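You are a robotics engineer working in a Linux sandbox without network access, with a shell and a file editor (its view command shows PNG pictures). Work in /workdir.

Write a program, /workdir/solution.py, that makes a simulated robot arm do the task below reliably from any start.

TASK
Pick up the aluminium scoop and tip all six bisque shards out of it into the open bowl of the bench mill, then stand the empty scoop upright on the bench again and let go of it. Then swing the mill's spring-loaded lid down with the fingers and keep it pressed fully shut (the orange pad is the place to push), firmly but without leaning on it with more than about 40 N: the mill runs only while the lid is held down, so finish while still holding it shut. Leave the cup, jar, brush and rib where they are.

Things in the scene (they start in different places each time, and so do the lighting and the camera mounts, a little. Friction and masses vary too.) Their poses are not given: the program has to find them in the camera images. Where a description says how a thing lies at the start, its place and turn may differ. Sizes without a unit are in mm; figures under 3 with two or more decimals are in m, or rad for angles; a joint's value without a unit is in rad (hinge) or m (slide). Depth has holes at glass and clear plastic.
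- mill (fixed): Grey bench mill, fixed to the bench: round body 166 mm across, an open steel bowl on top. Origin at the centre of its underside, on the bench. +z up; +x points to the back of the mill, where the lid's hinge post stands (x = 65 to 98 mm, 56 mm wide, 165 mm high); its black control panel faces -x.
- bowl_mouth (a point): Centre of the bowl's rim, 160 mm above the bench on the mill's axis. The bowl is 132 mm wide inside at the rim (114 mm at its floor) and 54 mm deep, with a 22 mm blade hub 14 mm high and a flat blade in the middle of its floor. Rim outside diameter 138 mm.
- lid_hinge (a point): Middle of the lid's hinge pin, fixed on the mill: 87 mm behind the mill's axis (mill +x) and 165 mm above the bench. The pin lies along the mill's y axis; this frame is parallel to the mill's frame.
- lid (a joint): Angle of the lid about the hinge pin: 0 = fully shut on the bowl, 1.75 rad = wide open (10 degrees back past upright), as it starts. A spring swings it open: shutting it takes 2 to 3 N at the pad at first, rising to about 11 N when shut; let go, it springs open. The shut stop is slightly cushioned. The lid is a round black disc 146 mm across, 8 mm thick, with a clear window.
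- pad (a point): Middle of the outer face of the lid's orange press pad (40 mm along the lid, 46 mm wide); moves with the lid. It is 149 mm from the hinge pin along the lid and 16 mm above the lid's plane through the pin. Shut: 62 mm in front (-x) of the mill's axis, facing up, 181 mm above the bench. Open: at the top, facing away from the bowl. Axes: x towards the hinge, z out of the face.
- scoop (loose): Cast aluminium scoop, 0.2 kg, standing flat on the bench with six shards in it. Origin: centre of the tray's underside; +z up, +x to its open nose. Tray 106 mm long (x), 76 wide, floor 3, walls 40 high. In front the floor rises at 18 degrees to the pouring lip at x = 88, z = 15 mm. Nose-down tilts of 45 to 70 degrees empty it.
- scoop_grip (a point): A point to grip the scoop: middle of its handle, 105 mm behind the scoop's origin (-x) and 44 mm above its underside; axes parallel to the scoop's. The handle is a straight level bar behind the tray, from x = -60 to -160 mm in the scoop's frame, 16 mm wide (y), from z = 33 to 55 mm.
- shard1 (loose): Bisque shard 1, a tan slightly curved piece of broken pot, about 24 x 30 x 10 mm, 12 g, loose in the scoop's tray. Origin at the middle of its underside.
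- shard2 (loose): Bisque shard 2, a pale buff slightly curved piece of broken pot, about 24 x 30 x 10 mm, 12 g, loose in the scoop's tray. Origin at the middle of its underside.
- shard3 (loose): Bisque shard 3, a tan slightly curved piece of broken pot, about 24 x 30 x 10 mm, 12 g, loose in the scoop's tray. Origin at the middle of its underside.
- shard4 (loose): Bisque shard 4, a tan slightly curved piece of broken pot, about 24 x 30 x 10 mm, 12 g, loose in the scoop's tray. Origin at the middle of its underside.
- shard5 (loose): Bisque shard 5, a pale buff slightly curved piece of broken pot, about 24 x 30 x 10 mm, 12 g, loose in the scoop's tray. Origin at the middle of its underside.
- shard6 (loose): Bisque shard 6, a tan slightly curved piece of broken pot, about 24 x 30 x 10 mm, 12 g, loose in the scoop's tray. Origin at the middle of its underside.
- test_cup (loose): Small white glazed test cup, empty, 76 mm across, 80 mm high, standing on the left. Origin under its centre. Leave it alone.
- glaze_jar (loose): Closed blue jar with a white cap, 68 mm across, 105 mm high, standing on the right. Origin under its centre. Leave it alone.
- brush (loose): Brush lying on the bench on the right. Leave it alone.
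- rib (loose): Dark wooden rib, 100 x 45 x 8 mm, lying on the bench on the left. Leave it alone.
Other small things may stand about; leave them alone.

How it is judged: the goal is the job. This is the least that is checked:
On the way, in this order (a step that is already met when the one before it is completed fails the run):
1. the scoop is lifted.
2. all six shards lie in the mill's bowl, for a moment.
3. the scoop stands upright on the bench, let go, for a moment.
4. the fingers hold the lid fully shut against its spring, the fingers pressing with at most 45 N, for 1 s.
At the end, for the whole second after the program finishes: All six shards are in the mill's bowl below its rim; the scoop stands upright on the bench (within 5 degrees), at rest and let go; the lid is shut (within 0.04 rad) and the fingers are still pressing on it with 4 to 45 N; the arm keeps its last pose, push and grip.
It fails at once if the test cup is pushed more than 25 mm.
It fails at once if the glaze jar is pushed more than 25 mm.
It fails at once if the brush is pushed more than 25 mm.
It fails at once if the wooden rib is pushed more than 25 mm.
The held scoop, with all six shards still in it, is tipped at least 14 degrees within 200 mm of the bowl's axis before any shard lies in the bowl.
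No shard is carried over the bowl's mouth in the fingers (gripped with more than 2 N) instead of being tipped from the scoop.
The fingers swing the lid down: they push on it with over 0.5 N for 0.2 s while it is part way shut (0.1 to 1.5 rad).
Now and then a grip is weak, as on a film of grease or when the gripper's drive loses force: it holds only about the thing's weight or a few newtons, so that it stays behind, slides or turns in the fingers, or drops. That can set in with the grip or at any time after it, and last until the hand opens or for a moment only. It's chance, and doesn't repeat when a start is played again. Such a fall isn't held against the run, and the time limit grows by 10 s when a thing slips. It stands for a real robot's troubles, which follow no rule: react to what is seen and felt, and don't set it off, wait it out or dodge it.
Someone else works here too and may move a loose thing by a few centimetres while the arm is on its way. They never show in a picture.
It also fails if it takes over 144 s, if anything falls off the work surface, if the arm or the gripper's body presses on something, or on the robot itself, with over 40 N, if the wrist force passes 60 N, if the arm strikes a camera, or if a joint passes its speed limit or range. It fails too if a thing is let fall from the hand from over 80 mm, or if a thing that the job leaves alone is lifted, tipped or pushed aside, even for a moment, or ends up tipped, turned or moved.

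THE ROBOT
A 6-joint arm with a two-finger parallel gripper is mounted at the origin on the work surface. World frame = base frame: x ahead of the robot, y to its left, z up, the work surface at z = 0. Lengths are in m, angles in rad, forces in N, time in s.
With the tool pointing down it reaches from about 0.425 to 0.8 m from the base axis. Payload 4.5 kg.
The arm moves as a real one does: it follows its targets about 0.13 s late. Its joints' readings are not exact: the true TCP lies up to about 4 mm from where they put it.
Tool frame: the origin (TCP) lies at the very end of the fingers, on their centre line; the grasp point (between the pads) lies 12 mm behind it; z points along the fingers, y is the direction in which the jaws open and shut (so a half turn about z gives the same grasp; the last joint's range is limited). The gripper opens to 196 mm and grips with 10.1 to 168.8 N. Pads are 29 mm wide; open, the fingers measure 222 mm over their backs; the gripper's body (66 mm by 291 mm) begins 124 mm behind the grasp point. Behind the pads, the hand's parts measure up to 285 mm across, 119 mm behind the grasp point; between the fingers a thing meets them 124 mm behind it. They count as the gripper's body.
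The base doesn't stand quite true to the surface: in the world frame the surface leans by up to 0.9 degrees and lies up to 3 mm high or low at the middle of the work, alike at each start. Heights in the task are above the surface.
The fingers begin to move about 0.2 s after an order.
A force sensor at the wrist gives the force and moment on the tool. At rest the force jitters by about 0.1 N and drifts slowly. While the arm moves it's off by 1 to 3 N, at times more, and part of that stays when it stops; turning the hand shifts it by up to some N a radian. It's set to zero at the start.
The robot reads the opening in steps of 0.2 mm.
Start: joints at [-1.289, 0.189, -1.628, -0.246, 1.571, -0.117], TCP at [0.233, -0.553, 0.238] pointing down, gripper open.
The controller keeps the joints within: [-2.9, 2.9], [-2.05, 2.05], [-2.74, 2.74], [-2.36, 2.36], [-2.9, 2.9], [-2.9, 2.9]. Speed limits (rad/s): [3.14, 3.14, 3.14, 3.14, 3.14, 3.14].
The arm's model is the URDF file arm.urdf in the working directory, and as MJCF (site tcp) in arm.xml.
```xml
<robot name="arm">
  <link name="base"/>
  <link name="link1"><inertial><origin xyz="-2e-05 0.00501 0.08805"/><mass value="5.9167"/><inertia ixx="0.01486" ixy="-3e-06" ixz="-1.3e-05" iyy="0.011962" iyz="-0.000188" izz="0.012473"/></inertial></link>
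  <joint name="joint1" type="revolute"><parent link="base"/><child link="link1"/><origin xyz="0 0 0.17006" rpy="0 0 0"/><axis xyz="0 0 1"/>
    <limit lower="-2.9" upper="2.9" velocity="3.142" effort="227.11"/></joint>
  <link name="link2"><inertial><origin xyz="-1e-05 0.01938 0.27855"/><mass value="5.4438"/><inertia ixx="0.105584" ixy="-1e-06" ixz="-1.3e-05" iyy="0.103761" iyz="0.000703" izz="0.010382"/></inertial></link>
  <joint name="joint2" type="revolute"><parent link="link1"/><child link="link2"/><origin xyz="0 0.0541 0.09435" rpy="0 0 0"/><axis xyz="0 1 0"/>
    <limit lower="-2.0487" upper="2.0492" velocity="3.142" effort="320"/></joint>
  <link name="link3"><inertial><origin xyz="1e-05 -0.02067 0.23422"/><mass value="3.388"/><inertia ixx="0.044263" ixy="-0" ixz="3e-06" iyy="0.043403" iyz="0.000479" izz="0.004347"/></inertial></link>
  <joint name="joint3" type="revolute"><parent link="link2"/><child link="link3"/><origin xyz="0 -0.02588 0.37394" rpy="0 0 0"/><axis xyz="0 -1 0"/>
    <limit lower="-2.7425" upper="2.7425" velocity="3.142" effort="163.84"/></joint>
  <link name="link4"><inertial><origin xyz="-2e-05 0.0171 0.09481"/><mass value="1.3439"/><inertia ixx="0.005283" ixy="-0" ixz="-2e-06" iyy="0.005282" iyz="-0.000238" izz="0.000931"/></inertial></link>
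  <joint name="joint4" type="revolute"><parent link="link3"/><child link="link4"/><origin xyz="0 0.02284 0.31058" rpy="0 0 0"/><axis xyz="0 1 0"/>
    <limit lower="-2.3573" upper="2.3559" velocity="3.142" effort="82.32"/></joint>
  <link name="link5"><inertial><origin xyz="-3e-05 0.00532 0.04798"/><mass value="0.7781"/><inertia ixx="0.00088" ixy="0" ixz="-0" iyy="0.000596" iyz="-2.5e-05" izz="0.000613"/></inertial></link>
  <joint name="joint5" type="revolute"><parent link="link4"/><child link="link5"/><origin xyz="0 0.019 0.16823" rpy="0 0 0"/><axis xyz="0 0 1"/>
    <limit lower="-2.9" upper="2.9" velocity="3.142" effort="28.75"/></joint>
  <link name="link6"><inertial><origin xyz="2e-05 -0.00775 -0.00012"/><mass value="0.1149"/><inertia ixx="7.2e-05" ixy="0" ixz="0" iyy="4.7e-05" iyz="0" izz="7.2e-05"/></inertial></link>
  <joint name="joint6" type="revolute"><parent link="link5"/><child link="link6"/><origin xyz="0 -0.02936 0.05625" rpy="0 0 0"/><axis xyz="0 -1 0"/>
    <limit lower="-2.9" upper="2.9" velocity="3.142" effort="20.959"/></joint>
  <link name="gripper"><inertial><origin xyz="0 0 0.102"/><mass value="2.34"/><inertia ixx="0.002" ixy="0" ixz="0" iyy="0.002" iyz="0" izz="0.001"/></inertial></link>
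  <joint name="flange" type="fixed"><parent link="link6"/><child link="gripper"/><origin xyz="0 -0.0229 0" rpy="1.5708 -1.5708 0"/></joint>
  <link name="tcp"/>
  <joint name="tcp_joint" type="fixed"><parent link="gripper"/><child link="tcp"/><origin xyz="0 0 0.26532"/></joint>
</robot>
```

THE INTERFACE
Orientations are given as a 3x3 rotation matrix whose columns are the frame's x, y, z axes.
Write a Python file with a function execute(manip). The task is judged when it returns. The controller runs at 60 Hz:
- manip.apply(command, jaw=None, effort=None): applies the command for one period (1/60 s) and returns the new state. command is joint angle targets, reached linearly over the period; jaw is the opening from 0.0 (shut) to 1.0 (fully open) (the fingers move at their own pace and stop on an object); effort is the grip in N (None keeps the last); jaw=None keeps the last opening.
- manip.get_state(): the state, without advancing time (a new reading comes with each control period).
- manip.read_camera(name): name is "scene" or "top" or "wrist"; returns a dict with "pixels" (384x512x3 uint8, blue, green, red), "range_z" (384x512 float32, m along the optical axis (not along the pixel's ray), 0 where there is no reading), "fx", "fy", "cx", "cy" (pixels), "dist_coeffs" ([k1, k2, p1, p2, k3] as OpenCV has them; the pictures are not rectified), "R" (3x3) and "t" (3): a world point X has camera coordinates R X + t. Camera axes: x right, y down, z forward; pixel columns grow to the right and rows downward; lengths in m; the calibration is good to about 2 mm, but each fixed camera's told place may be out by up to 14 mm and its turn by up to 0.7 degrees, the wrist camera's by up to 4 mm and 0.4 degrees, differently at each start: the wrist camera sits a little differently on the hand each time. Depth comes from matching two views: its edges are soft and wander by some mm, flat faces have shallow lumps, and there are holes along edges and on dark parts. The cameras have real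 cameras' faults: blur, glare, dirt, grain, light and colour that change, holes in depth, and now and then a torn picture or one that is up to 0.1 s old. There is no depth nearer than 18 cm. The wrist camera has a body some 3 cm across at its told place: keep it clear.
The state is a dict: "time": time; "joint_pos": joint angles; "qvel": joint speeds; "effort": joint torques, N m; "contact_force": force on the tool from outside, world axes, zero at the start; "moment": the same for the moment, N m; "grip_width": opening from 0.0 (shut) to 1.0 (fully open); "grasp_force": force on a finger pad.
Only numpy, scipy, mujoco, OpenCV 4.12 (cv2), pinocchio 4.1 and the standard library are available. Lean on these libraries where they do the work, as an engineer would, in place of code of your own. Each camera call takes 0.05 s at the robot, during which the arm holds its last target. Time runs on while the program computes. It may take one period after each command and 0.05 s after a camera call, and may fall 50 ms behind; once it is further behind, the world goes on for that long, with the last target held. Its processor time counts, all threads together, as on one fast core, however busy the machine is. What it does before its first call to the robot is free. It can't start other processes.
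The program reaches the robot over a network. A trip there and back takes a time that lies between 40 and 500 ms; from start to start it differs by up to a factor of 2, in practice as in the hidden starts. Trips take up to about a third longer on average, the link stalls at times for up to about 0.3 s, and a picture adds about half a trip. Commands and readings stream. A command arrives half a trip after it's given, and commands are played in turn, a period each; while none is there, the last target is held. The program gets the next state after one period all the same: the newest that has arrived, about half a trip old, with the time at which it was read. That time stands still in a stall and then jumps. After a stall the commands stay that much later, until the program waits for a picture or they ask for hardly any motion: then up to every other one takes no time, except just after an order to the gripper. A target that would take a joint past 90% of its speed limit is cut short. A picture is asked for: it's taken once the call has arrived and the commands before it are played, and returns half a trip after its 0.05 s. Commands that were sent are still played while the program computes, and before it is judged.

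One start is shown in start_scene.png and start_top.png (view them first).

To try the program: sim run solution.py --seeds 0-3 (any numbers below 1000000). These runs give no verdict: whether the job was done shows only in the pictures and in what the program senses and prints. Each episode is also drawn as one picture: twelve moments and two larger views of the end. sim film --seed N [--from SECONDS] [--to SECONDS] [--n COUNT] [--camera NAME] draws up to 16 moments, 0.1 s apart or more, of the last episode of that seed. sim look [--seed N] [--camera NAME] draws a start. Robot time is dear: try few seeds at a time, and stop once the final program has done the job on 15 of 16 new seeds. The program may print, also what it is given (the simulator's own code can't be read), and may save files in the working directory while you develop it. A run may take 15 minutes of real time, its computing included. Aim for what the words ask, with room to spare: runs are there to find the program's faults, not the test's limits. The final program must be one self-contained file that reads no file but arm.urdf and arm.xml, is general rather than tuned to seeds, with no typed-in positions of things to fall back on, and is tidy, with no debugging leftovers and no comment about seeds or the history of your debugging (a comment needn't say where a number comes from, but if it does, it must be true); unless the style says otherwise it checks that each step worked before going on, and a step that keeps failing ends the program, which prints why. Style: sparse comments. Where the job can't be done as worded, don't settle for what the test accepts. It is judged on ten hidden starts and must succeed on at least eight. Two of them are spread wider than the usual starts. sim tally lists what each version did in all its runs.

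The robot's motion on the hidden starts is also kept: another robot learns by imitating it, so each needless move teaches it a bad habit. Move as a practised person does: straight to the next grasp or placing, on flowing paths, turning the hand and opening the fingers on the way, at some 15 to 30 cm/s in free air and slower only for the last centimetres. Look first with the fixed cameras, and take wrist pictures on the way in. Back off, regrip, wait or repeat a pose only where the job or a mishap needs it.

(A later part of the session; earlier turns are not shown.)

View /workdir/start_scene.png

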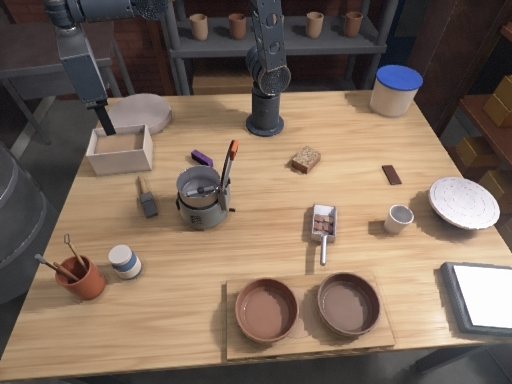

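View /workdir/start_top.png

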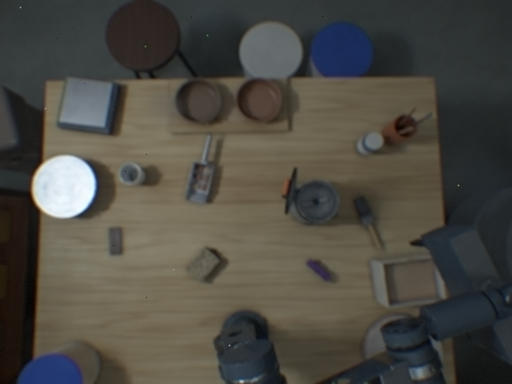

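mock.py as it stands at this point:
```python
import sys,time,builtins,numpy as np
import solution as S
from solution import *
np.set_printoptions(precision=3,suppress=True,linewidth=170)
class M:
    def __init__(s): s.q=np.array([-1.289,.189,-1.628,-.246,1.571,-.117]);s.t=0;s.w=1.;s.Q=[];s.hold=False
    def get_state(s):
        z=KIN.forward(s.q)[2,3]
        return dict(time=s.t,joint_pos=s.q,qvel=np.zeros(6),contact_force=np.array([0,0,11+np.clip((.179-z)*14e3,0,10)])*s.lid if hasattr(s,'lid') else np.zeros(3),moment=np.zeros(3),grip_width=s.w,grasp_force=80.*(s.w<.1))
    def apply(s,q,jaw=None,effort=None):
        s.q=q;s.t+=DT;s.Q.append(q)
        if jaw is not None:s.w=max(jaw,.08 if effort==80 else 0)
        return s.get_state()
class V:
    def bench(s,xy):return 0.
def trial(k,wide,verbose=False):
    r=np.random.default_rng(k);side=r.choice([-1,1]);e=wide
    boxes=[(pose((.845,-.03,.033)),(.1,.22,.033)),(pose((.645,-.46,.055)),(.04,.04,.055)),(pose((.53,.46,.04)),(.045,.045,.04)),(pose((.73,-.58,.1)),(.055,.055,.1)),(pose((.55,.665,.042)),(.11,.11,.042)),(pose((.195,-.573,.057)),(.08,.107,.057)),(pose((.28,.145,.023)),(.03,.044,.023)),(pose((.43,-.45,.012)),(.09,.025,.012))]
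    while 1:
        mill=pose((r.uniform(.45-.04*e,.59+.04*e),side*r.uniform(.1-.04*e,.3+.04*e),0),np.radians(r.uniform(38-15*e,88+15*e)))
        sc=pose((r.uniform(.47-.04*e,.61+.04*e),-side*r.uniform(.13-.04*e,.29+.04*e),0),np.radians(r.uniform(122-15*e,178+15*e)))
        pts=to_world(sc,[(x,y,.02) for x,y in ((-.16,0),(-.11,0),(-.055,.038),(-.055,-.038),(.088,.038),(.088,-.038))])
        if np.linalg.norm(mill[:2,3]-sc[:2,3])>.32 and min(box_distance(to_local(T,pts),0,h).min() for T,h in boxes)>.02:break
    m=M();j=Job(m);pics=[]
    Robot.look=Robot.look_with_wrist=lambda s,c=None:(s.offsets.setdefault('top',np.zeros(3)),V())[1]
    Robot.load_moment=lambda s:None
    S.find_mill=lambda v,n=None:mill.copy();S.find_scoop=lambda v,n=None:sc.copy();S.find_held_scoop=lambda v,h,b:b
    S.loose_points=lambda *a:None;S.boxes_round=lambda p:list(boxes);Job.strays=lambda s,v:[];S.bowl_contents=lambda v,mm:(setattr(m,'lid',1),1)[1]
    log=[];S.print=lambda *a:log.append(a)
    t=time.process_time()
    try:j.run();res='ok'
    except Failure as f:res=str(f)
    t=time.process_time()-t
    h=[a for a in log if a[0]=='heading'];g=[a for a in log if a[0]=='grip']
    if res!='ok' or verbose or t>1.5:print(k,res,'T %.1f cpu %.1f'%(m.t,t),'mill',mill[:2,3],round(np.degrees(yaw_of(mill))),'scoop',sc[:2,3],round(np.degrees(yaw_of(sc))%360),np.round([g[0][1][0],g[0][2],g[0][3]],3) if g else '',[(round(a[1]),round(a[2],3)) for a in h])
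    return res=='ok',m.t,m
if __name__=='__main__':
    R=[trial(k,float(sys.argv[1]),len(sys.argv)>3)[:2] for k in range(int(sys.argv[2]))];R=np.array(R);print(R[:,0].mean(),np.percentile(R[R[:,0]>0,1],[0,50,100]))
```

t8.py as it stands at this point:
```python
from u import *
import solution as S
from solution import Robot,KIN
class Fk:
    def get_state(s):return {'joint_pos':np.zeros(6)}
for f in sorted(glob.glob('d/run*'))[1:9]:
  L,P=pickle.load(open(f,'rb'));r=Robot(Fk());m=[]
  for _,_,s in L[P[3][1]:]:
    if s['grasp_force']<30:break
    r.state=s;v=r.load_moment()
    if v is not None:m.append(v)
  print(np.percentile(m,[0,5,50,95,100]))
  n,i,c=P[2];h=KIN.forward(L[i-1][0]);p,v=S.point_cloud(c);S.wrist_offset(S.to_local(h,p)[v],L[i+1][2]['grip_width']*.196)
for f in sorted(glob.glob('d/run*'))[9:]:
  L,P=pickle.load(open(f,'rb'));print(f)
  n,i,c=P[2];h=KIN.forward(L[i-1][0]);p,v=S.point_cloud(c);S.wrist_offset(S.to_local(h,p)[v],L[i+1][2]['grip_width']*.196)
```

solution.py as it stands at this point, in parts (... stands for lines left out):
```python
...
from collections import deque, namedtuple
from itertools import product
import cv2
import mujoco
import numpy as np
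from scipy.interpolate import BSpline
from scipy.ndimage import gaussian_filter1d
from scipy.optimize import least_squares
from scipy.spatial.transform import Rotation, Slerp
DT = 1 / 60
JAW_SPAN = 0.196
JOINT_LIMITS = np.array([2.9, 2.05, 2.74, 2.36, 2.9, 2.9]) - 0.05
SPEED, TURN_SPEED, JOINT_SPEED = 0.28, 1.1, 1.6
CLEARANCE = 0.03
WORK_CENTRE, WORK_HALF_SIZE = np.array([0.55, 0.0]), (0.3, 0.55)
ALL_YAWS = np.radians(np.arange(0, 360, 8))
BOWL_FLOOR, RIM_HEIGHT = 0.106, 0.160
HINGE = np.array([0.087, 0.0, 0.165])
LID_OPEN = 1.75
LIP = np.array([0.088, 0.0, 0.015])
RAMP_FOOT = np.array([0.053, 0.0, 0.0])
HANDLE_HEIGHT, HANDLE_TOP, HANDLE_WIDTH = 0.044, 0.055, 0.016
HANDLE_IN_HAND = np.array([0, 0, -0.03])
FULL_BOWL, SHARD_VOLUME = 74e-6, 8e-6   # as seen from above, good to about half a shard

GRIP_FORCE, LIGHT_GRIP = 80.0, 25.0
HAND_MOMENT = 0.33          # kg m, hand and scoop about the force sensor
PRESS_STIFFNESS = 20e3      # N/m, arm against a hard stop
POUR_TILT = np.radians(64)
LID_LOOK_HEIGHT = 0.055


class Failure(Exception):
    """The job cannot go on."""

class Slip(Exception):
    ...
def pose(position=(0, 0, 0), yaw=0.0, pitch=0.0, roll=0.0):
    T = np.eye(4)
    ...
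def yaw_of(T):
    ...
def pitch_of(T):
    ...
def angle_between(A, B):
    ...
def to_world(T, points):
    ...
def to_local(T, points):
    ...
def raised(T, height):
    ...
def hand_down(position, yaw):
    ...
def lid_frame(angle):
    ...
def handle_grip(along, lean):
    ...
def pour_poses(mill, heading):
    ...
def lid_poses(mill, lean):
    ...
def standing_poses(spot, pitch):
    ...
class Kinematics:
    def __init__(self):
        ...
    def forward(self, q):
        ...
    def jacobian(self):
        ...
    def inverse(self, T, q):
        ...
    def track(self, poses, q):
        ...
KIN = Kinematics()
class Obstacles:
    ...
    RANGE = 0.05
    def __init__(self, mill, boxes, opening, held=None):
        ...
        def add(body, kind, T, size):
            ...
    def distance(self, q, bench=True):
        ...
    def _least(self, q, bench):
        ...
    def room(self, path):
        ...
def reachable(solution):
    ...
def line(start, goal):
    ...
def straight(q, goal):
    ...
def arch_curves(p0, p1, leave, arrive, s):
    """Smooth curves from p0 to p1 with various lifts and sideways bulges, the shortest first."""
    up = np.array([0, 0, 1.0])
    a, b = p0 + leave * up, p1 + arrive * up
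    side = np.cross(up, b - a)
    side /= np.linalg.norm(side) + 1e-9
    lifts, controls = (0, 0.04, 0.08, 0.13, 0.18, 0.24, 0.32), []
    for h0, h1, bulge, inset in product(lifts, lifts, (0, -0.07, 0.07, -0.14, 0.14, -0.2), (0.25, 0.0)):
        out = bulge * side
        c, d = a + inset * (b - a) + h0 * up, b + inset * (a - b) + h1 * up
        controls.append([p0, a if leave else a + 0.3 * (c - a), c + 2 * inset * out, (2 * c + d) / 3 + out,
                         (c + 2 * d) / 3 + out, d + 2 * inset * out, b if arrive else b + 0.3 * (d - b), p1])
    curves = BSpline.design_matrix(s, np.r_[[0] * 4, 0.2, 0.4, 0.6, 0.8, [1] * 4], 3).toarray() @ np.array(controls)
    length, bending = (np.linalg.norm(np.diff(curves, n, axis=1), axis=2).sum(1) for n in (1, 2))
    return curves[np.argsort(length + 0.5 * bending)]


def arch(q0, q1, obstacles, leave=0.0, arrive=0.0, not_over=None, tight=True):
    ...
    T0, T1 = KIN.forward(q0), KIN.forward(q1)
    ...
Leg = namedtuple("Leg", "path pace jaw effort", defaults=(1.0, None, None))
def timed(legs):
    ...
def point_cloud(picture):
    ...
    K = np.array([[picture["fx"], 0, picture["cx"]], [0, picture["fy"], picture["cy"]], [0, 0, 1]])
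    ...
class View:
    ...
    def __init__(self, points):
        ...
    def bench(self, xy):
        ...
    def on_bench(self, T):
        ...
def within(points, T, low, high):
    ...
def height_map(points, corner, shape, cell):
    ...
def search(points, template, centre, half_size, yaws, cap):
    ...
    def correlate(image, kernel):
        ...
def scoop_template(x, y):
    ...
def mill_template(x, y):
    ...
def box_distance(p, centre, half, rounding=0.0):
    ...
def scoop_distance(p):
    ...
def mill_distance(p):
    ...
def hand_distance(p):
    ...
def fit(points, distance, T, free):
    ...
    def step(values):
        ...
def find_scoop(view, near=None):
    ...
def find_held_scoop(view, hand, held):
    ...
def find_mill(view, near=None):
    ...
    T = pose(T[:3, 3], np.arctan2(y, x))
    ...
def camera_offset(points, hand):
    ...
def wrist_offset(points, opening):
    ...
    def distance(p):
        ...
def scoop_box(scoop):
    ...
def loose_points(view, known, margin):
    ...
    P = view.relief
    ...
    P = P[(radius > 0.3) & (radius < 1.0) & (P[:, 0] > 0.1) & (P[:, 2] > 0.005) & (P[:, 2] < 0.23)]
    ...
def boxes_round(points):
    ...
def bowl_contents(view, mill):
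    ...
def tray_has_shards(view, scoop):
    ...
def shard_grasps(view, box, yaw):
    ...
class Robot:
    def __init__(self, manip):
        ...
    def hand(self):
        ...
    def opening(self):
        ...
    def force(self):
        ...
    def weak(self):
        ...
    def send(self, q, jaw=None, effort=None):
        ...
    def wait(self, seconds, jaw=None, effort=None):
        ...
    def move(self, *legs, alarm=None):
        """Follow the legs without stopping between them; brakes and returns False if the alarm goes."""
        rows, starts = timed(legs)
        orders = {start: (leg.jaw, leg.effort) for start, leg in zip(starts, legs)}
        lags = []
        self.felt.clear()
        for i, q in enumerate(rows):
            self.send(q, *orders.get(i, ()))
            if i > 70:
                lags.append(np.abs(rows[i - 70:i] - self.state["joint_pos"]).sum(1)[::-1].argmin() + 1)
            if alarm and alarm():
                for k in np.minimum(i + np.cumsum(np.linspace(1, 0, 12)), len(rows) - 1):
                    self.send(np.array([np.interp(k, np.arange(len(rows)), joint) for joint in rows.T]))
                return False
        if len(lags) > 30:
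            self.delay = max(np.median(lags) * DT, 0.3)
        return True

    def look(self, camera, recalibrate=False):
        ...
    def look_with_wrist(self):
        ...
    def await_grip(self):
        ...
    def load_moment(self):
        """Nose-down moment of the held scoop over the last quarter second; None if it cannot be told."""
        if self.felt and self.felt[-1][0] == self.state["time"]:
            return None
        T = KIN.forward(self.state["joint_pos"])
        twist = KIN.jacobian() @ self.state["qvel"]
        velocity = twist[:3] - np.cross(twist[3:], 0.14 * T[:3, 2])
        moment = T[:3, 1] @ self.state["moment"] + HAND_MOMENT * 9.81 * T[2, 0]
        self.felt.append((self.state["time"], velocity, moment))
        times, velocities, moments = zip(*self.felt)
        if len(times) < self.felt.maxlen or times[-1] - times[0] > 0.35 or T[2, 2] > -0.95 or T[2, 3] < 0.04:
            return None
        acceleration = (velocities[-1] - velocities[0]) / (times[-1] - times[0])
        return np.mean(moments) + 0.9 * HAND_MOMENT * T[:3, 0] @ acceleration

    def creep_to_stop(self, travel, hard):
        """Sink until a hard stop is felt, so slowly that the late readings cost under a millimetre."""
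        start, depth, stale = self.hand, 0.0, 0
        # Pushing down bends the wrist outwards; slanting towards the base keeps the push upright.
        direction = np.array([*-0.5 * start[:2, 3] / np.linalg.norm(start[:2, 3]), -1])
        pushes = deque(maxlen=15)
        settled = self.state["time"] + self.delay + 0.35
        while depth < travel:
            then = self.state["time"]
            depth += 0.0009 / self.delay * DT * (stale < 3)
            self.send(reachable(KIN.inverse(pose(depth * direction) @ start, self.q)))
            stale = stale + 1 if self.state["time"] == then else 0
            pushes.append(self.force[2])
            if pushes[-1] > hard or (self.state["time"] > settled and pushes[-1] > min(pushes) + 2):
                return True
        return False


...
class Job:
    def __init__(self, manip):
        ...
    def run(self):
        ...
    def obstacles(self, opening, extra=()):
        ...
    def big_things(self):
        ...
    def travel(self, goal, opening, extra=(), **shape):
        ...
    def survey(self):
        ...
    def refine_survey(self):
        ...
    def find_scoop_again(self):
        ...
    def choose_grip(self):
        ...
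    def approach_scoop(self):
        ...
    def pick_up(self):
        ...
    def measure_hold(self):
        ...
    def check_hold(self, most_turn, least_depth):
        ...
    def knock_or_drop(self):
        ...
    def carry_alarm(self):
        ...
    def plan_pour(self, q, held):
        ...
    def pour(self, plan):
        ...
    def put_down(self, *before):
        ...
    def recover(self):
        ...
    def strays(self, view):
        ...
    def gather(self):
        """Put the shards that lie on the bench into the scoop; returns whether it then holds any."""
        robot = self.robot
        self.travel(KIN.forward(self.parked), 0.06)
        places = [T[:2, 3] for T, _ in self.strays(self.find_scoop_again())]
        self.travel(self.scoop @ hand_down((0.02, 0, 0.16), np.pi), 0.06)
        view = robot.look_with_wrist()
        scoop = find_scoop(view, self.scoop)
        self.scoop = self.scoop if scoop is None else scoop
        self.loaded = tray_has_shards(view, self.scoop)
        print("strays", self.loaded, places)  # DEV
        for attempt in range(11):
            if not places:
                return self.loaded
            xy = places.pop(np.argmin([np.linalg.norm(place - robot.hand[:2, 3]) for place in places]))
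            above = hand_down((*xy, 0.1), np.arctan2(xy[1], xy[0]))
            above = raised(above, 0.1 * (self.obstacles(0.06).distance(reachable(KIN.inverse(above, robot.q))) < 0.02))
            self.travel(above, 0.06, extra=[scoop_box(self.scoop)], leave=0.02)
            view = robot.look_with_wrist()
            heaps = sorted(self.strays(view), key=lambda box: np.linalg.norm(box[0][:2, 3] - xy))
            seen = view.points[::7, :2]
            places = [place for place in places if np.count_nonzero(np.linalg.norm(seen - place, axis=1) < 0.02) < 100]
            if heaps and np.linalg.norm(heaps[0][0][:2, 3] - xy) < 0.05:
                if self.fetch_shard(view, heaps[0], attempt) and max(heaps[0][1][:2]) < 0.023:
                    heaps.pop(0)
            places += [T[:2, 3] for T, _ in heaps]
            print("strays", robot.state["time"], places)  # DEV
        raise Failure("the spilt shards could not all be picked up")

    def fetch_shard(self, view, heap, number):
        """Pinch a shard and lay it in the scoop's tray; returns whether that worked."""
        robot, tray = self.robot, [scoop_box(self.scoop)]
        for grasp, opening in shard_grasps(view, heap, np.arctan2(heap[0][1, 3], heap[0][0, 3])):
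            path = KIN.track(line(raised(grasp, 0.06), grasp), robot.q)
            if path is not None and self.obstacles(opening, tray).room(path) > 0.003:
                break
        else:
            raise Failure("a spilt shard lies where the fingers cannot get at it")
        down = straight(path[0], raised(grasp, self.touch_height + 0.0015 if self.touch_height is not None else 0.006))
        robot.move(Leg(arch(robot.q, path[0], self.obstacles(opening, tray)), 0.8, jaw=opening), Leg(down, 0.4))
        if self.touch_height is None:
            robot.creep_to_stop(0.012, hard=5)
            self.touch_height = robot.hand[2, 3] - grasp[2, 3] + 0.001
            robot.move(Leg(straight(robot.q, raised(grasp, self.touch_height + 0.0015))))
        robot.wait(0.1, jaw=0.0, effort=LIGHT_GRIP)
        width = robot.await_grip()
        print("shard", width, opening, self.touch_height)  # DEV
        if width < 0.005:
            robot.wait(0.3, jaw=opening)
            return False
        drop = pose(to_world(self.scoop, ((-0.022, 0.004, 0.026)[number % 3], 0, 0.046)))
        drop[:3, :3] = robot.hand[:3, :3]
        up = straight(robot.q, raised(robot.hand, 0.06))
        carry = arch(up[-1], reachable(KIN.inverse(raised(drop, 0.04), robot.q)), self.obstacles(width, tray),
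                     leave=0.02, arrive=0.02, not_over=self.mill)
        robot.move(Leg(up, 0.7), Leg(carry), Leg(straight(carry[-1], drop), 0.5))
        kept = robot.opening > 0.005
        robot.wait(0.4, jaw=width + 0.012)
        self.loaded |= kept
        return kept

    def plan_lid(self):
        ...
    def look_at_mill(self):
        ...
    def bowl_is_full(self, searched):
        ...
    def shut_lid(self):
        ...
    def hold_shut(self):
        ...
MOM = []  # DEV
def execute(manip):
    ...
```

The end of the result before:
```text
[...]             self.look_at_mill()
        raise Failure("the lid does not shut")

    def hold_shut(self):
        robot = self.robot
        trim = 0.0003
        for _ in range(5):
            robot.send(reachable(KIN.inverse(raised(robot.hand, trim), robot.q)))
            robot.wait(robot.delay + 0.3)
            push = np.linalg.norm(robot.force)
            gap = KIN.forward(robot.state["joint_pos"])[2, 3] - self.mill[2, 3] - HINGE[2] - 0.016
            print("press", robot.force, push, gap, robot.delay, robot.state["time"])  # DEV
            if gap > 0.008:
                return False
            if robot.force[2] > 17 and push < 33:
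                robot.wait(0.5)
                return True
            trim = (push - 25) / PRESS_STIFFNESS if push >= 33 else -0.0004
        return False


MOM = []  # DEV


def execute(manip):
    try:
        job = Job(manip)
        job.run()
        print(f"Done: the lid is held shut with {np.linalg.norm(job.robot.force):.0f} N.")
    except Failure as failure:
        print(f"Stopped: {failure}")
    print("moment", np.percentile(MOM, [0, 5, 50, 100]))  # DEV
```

```bash
cd /workdir && sed -i 's/lambda s,c=None:/lambda s,c=None,**k:/' mock.py && (time python3 mock.py 0 80 2>&1 | tail -8) ; (time python3 mock.py 1 80 2>&1 | tail -8)
```

```bash
cd /workdir && sim tally; sim --help 2>&1 | head -30
```

```text
1 ok T 28.0 cpu 2.2 mill [ 0.583 -0.129] 85 scoop [0.514 0.198] 168 [-0.081  0.149  0.11 ] [(190, np.float64(3.748))]
38 ok T 28.3 cpu 2.0 mill [ 0.52  -0.188] 62 scoop [0.489 0.142] 163 [-0.081  0.149  0.11 ] [(167, np.float64(3.608))]
61 ok T 28.1 cpu 1.6 mill [ 0.558 -0.234] 73 scoop [0.531 0.29 ] 178 [-0.081  0.149  0.11 ] [(73, np.float64(3.74))]
1.0 [22.767 24.025 28.433]
35 ok T 26.0 cpu 1.5 mill [ 0.511 -0.322] 99 scoop [0.451 0.09 ] 146 [-0.081  0.149  0.11 ] [(204, np.float64(3.551))]
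69 ok T 28.6 cpu 1.8 mill [ 0.526 -0.302] 82 scoop [0.535 0.286] 154 [-0.081  0.149  0.11 ] [(67, np.float64(3.98))]
1.0 [22.667 24.633 28.883]

real	0m47.904s
user	0m47.416s
sys	0m0.237s

real	0m39.267s
user	0m39.478s
sys	0m0.188s
```

```text
versions 1-5: 23 runs
version 6, dev.py: 4 runs, on seeds 1,4,9-10; peak wrist force 7 N, highest fall 6 mm, largest shift of a thing to be left alone 0 mm
version 7, dev.py: 2 runs, on seeds 1,4; peak wrist force 30 N, highest fall 38 mm, largest shift of a thing to be left alone 0 mm
version 8, dev_a.py: 1 runs, on seeds 6; peak wrist force 34 N, highest fall 35 mm, largest shift of a thing to be left alone 0 mm
version 9, dev_b.py: 1 runs, on seeds 8; peak wrist force 34 N, highest fall 30 mm, largest shift of a thing to be left alone 0 mm
version 10, dev_c.py: 1 runs, on seeds 2; peak wrist force 29 N, highest fall 122 mm, largest shift of a thing to be left alone 0 mm
version 11, dev_e.py: 1 runs, on seeds 7; peak wrist force 25 N, highest fall 34 mm, largest shift of a thing to be left alone 0 mm
version 12, dev_f.py: 1 runs, on seeds 11; peak wrist force 5 N, highest fall 126 mm, largest shift of a thing to be left alone 0 mm
version 13, dev_e.py: 1 runs, on seeds 5; peak wrist force 26 N, highest fall 35 mm, largest shift of a thing to be left alone 0 mm
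version 14, dev_e.py: 1 runs, on seeds 9; peak wrist force 20 N, highest fall 116 mm, largest shift of a thing to be left alone 0 mm
version 15, dev_g.py: 1 runs, on seeds 0; peak wrist force 28 N, highest fall 39 mm, largest shift of a thing to be left alone 0 mm
version 16, dev_g.py: 1 runs, on seeds 10; peak wrist force 27 N, highest fall 49 mm, largest shift of a thing to be left alone 0 mm
version 17, dev_h.py: 1 runs, on seeds 12; peak wrist force 27 N, highest fall 48 mm, largest shift of a thing to be left alone 0 mm
The program as it stands hasn't run.
usage: sim [-h] {run,look,film,tally} ...

positional arguments:
  {run,look,film,tally}

options:
  -h, --help            show this help message and exit
```

```bash
cd /workdir && python3 - <<'E'
s=''.join(l for l in open('sol_dev.py') if not l.rstrip().endswith('# DEV'))
s=s.replace("        return False\n\n\n\n\ndef execute","        return False\n\n\ndef execute")
s=s.replace("""HAND_MOMENT = 0.33          # kg m, hand and scoop about the force sensor
""","""HAND_MOMENT = 0.33          # kg m, hand and scoop about the force sensor
MASS_BEHIND_TCP = 0.14
""")
s=s.replace("0.14 * T[:3, 2])","MASS_BEHIND_TCP * T[:3, 2])")
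s=s.replace("""            above = raised(above, 0.1 * (self.obstacles(0.06).distance(reachable(KIN.inverse(above, robot.q))) < 0.02))
""","""            if self.obstacles(0.06).distance(reachable(KIN.inverse(above, robot.q))) < 0.02:
                above = raised(above, 0.1)
""")
s=s.replace("""            places = [place for place in places if np.count_nonzero(np.linalg.norm(seen - place, axis=1) < 0.02) < 100]
""","""            places = [p for p in places if np.count_nonzero(np.linalg.norm(seen - p, axis=1) < 0.02) < 100]
""")
s=s.replace("""        down = straight(path[0], raised(grasp, self.touch_height + 0.0015 if self.touch_height is not None else 0.006))
        robot.move(Leg(arch(robot.q, path[0], self.obstacles(opening, tray)), 0.8, jaw=opening), Leg(down, 0.4))
""","""        height = 0.006 if self.touch_height is None else self.touch_height + 0.0015
        approach = arch(robot.q, path[0], self.obstacles(opening, tray))
        robot.move(Leg(approach, 0.8, jaw=opening), Leg(straight(path[0], raised(grasp, height)), 0.4))
""")
s=s.replace("""    curves = BSpline.design_matrix(s, np.r_[[0] * 4, 0.2, 0.4, 0.6, 0.8, [1] * 4], 3).toarray() @ np.array(controls)
""","""    knots = np.r_[[0] * 4, 0.2, 0.4, 0.6, 0.8, [1] * 4]
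    curves = BSpline.design_matrix(s, knots, 3).toarray() @ np.array(controls)
""")
open('solution.py','w').write(s)
E
python3 -c "import solution"; tail -14 solution.py; awk 'length>115' solution.py; grep -n "DEV\|open(\|seed" solution.py; python3 -m pyflakes solution.py 2>&1 | head
```

```bash
cd /workdir && sim run solution.py --seeds 100-103
```

```text
            if robot.force[2] > 17 and push < 33:
                robot.wait(0.5)
                return True
            trim = (push - 25) / PRESS_STIFFNESS if push >= 33 else -0.0004
        return False


def execute(manip):
    try:
        job = Job(manip)
        job.run()
        print(f"Done: the lid is held shut with {np.linalg.norm(job.robot.force):.0f} N.")
    except Failure as failure:
        print(f"Stopped: {failure}")
```

```text
seed 100: ran (39.53 s, 0.4 s of it while the program computed)
  peaks (forces smoothed over 0.04 s; joint_speed as a share of its limit): {'wrist_N': 28.11, 'joint_speed': 0.43}
  printed:
    Recovering: the scoop has shifted in the fingers
    Done: the lid is held shut with 28 N.
seed 101: ran (42.91 s, 0.52 s of it while the program computed)
  peaks (forces smoothed over 0.04 s; joint_speed as a share of its limit): {'wrist_N': 20.15, 'joint_speed': 0.39}
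  printed:
    Done: the lid is held shut with 20 N.
seed 102: ran (25.69 s, 0.33 s of it while the program computed)
  peaks (forces smoothed over 0.04 s; joint_speed as a share of its limit): {'wrist_N': 32.55, 'joint_speed': 0.44}
  printed:
    Done: the lid is held shut with 32 N.
seed 103: ran (38.12 s, 0.68 s of it while the program computed)
  peaks (forces smoothed over 0.04 s; joint_speed as a share of its limit): {'wrist_N': 28.49, 'joint_speed': 0.51}
  printed:
    Done: the lid is held shut with 28 N.
seed 100 drawn, picture: /workdir/pics/film_43_100.png
seed 101 drawn, picture: /workdir/pics/film_43_101.png
seed 102 drawn, picture: /workdir/pics/film_43_102.png
seed 103 drawn, picture: /workdir/pics/film_43_103.png
4 run
```

View /workdir/pics/film_43_100.png

View /workdir/pics/film_43_101.png

View /workdir/pics/film_43_102.png

View /workdir/pics/film_43_103.png

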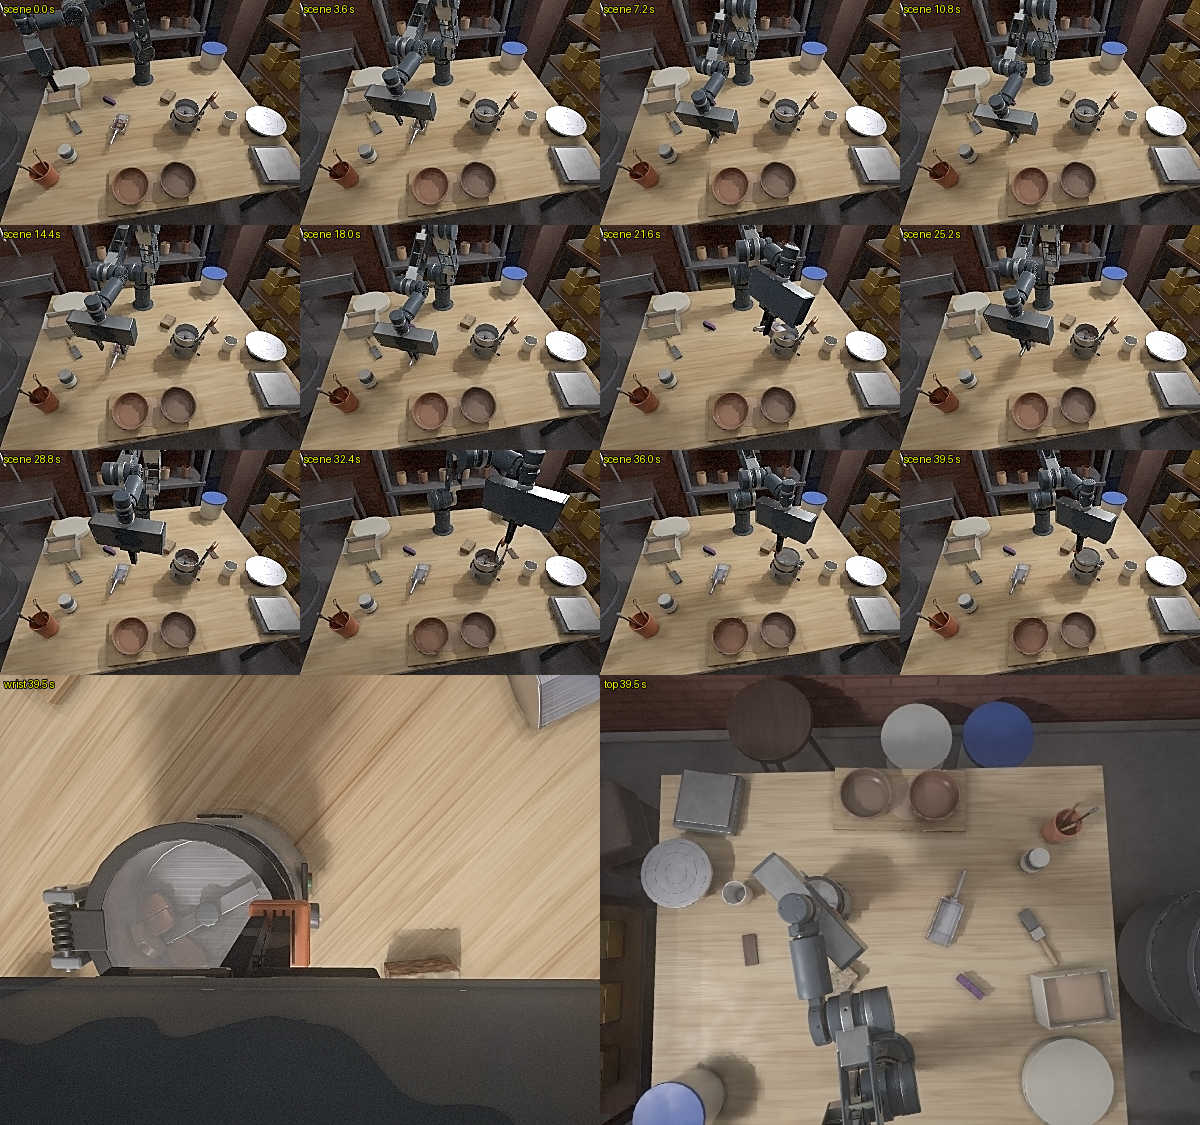

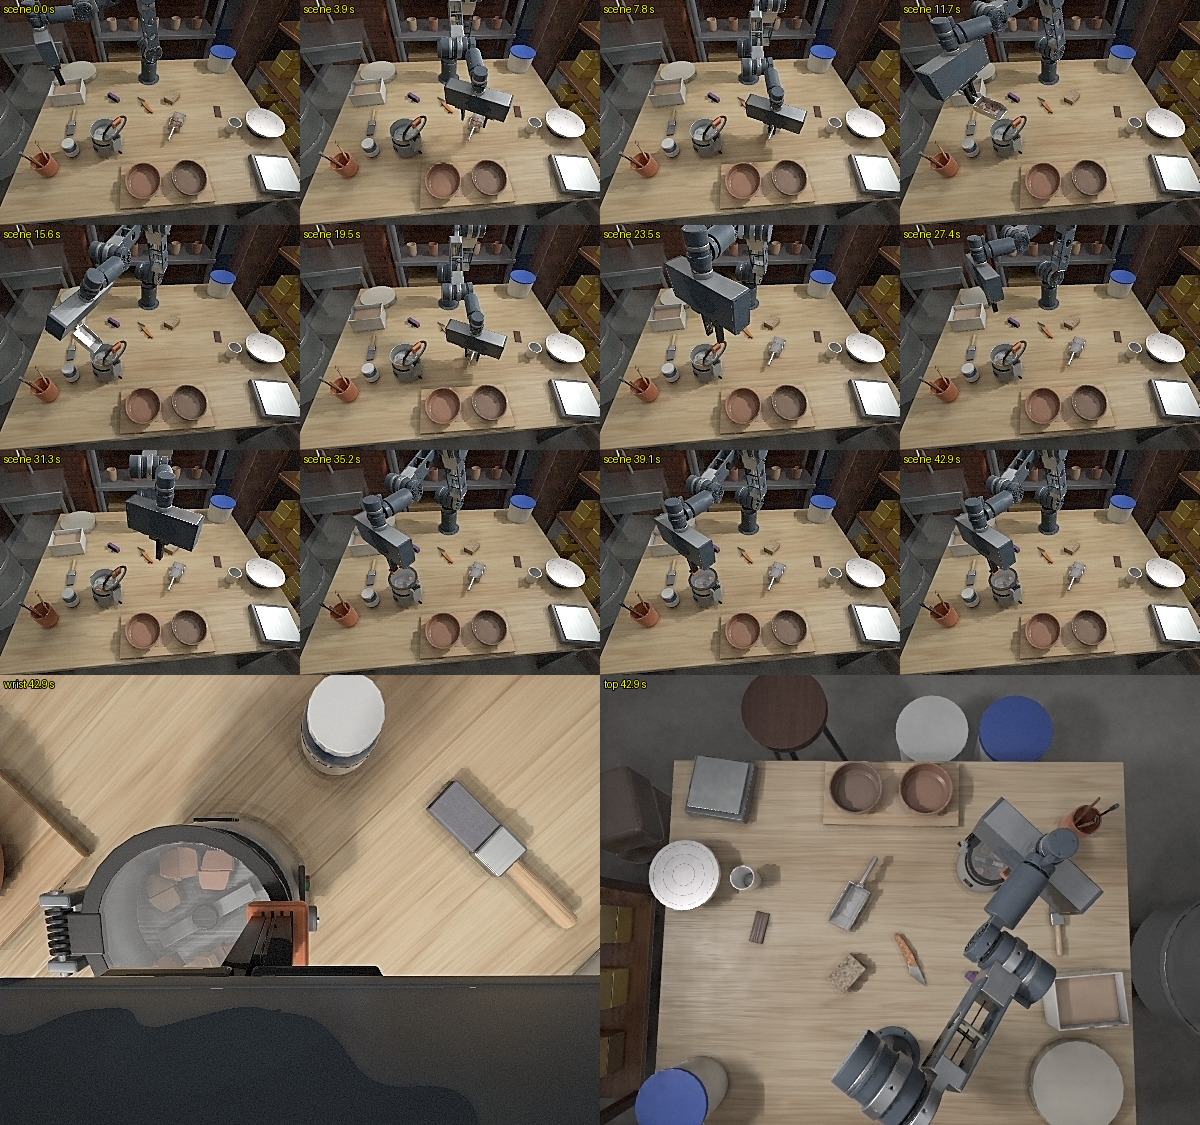

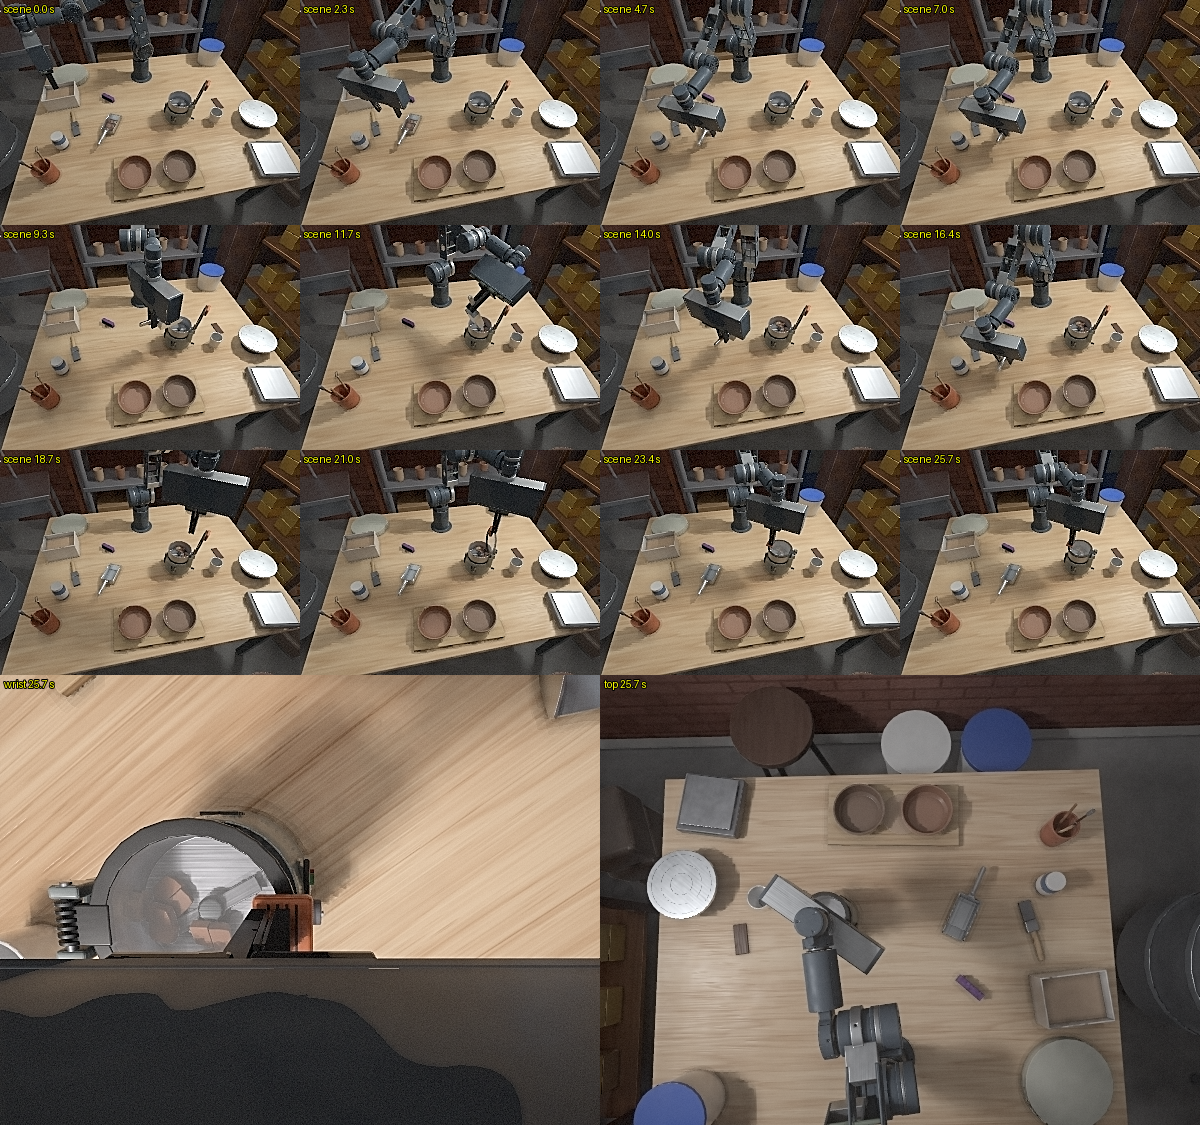

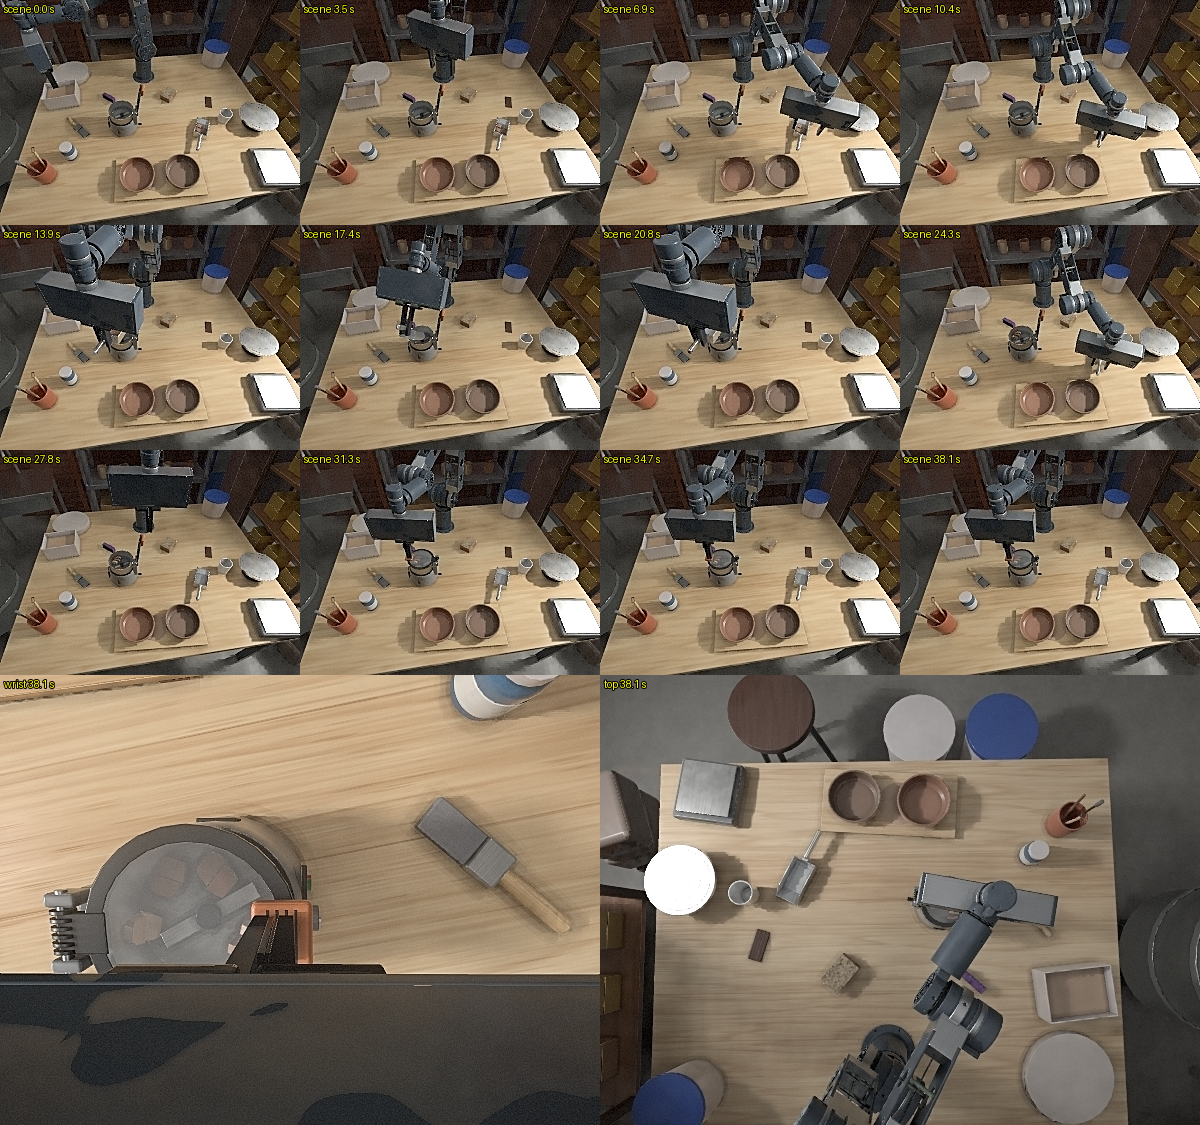

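```bash
cd /workdir && cat wrap.py; cat sol_dev.py wrap.py > dev.py; sim run dev.py --seeds 101
```

```bash
cd /workdir && sim film --seed 100 --from 6.5 --to 12.5 --n 12 --camera wrist
```

```text

import pickle as _p, time as _t, traceback as _tb
_execute=execute
class _Log:
    def __init__(s,m): s.m=m;s.S=[];s.P=[]
    def get_state(s): return s.m.get_state()
    def apply(s,q,**k):
        st=s.m.apply(q,**k);s.S.append((np.array(q),k,st));return st
    def read_camera(s,n):
        c=s.m.read_camera(n);s.P.append((n,len(s.S),c));return c
def execute(m):
    np.set_printoptions(precision=4,suppress=True,linewidth=150)
    l=_Log(m);f=f'd/run_{_t.time_ns()}.pkl';print(f)
    try:_execute(l)
    except Exception:print(_tb.format_exc())
    finally:_p.dump((l.S,l.P),open(f,'wb'))
seed 101: ran (33.42 s, 0.38 s of it while the program computed)
  peaks (forces smoothed over 0.04 s; joint_speed as a share of its limit): {'wrist_N': 20.61, 'joint_speed': 0.36}
  printed:
    d/run_1799225546162232431.pkl
    offset 2467 2506 [0.0038 0.0025 0.0005]
    mill 0.13594321960887157 459 524 [ 0.5944 -0.282 ] 46.1511726236511
    scoop 0.2026191003926986 185 226 81 [0.4814 0.1349] 151.71203182944998
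    offset 1782 1866 [-0.0029  0.0034 -0.0004]
    wrist offset 1266 1277 [ 0.0022 -0.0004 -0.    ]
    scoop 0.3339684816593461 2784 2911 1634 [0.4718 0.1363] 152.1491778619386
    grip [-0.0805  0.      0.0143] 0.14943813247359922 0.11 mill [ 0.5861 -0.2802  0.003 ]
    heading 61.15117262365111 2.9865858604675846
    width 0.014989760814249364 7.2167
    held 0 2349 2415 2592 [-0.075  -0.0003  0.0284] 0.001090078625866956
    hold 0.0010900779461385452 0.003174528932196768 80.63124983614216 8.4833
    held 0 2186 2268 2334 [-0.0765 -0.0002  0.0266] 0.14789493504819406
    hold 0.0021050616229961517 0.0012376968608464947 80.6178962076433 12.2833
    scoop 0.38848330854577606 2351 2382 2249 [0.4744 0.1368] 151.69892695588038
    mill 0.16539501730347506 3861 4407 [ 0.5917 -0.2803] 46.773329019674385
    missing -0.38701183 [] [ 0.5917 -0.2803  0.0021]
    press [ 6.9714 -3.967  15.6124] 17.552328935953447 -0.0025034712613848237 0.45 30.5333
    press [ 4.0701 -2.0876 19.8507] 20.37092704405693 -0.0025243408617918045 0.45 31.3083
    Done: the lid is held shut with 20 N.
    moment [0.0893 0.0963 0.1329 0.193 ]
seed 101 drawn, picture: /workdir/pics/film_44_101.png
1 run
```

```text
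picture: /workdir/pics/part_3_100.png
```

View /workdir/pics/part_3_100.png

```bash
cd /workdir && ls d/*.pkl | wc -l; ls; cat tr.py
```

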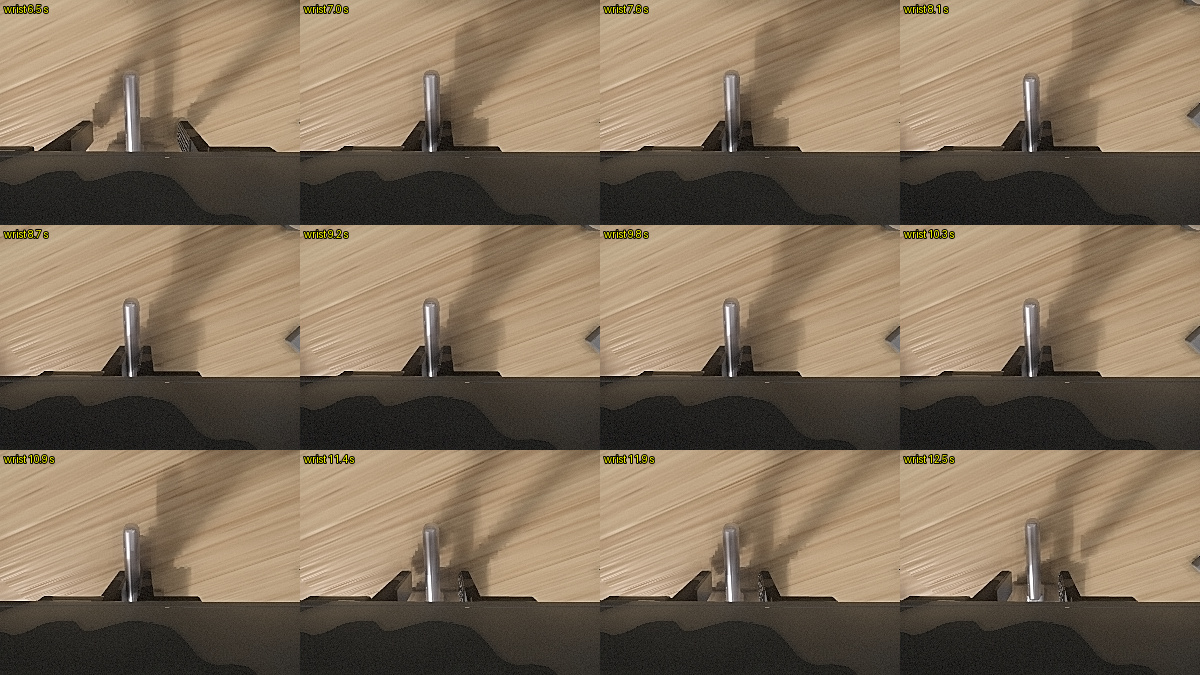

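```text
38
arm.urdf
arm.xml
cap.py
core.py
d
dev.py
dev_a.py
dev_b.py
dev_c.py
dev_e.py
dev_f.py
dev_g.py
dev_h.py
ex1.py
inj.py
inj.sh
m.png
mock.py
out.txt
out_a.txt
out_b.txt
out_c.txt
out_e.txt
out_f.txt
out_g.txt
out_h.txt
p1.py
per.py
pics
pl.py
sol.py
sol_dev.py
solution.py
start_scene.png
start_top.png
t.py
t10.py
t11.py
t12.py
t13.py
t14.py
t2.py
t3.py
t4.py
t5.py
t6.py
t7.py
t8.py
t9.py
task.py
tr.py
u.py
v.txt
w.txt
wrap.py
from u import *
import sys
S,P=pickle.load(open(sys.argv[1],'rb'));t0,t1,k=map(float,sys.argv[2:5])
print([(n,i,S[min(i,len(S)-1)][2]['time']) for n,i,_ in P])
for i,(q,kw,s) in enumerate(S):
    kw={a:b for a,b in kw.items() if b is not None}
    if t0<=s['time']<=t1 and (i%k==0 or kw):
        print(i,'%.2f'%s['time'],fk(q)[0],fk(s['joint_pos'])[0],np.round(s['contact_force'],1),np.round(s['moment'],2),'%.1f %.1f'%(s['grip_width']*196,s['grasp_force']),kw or '')
```

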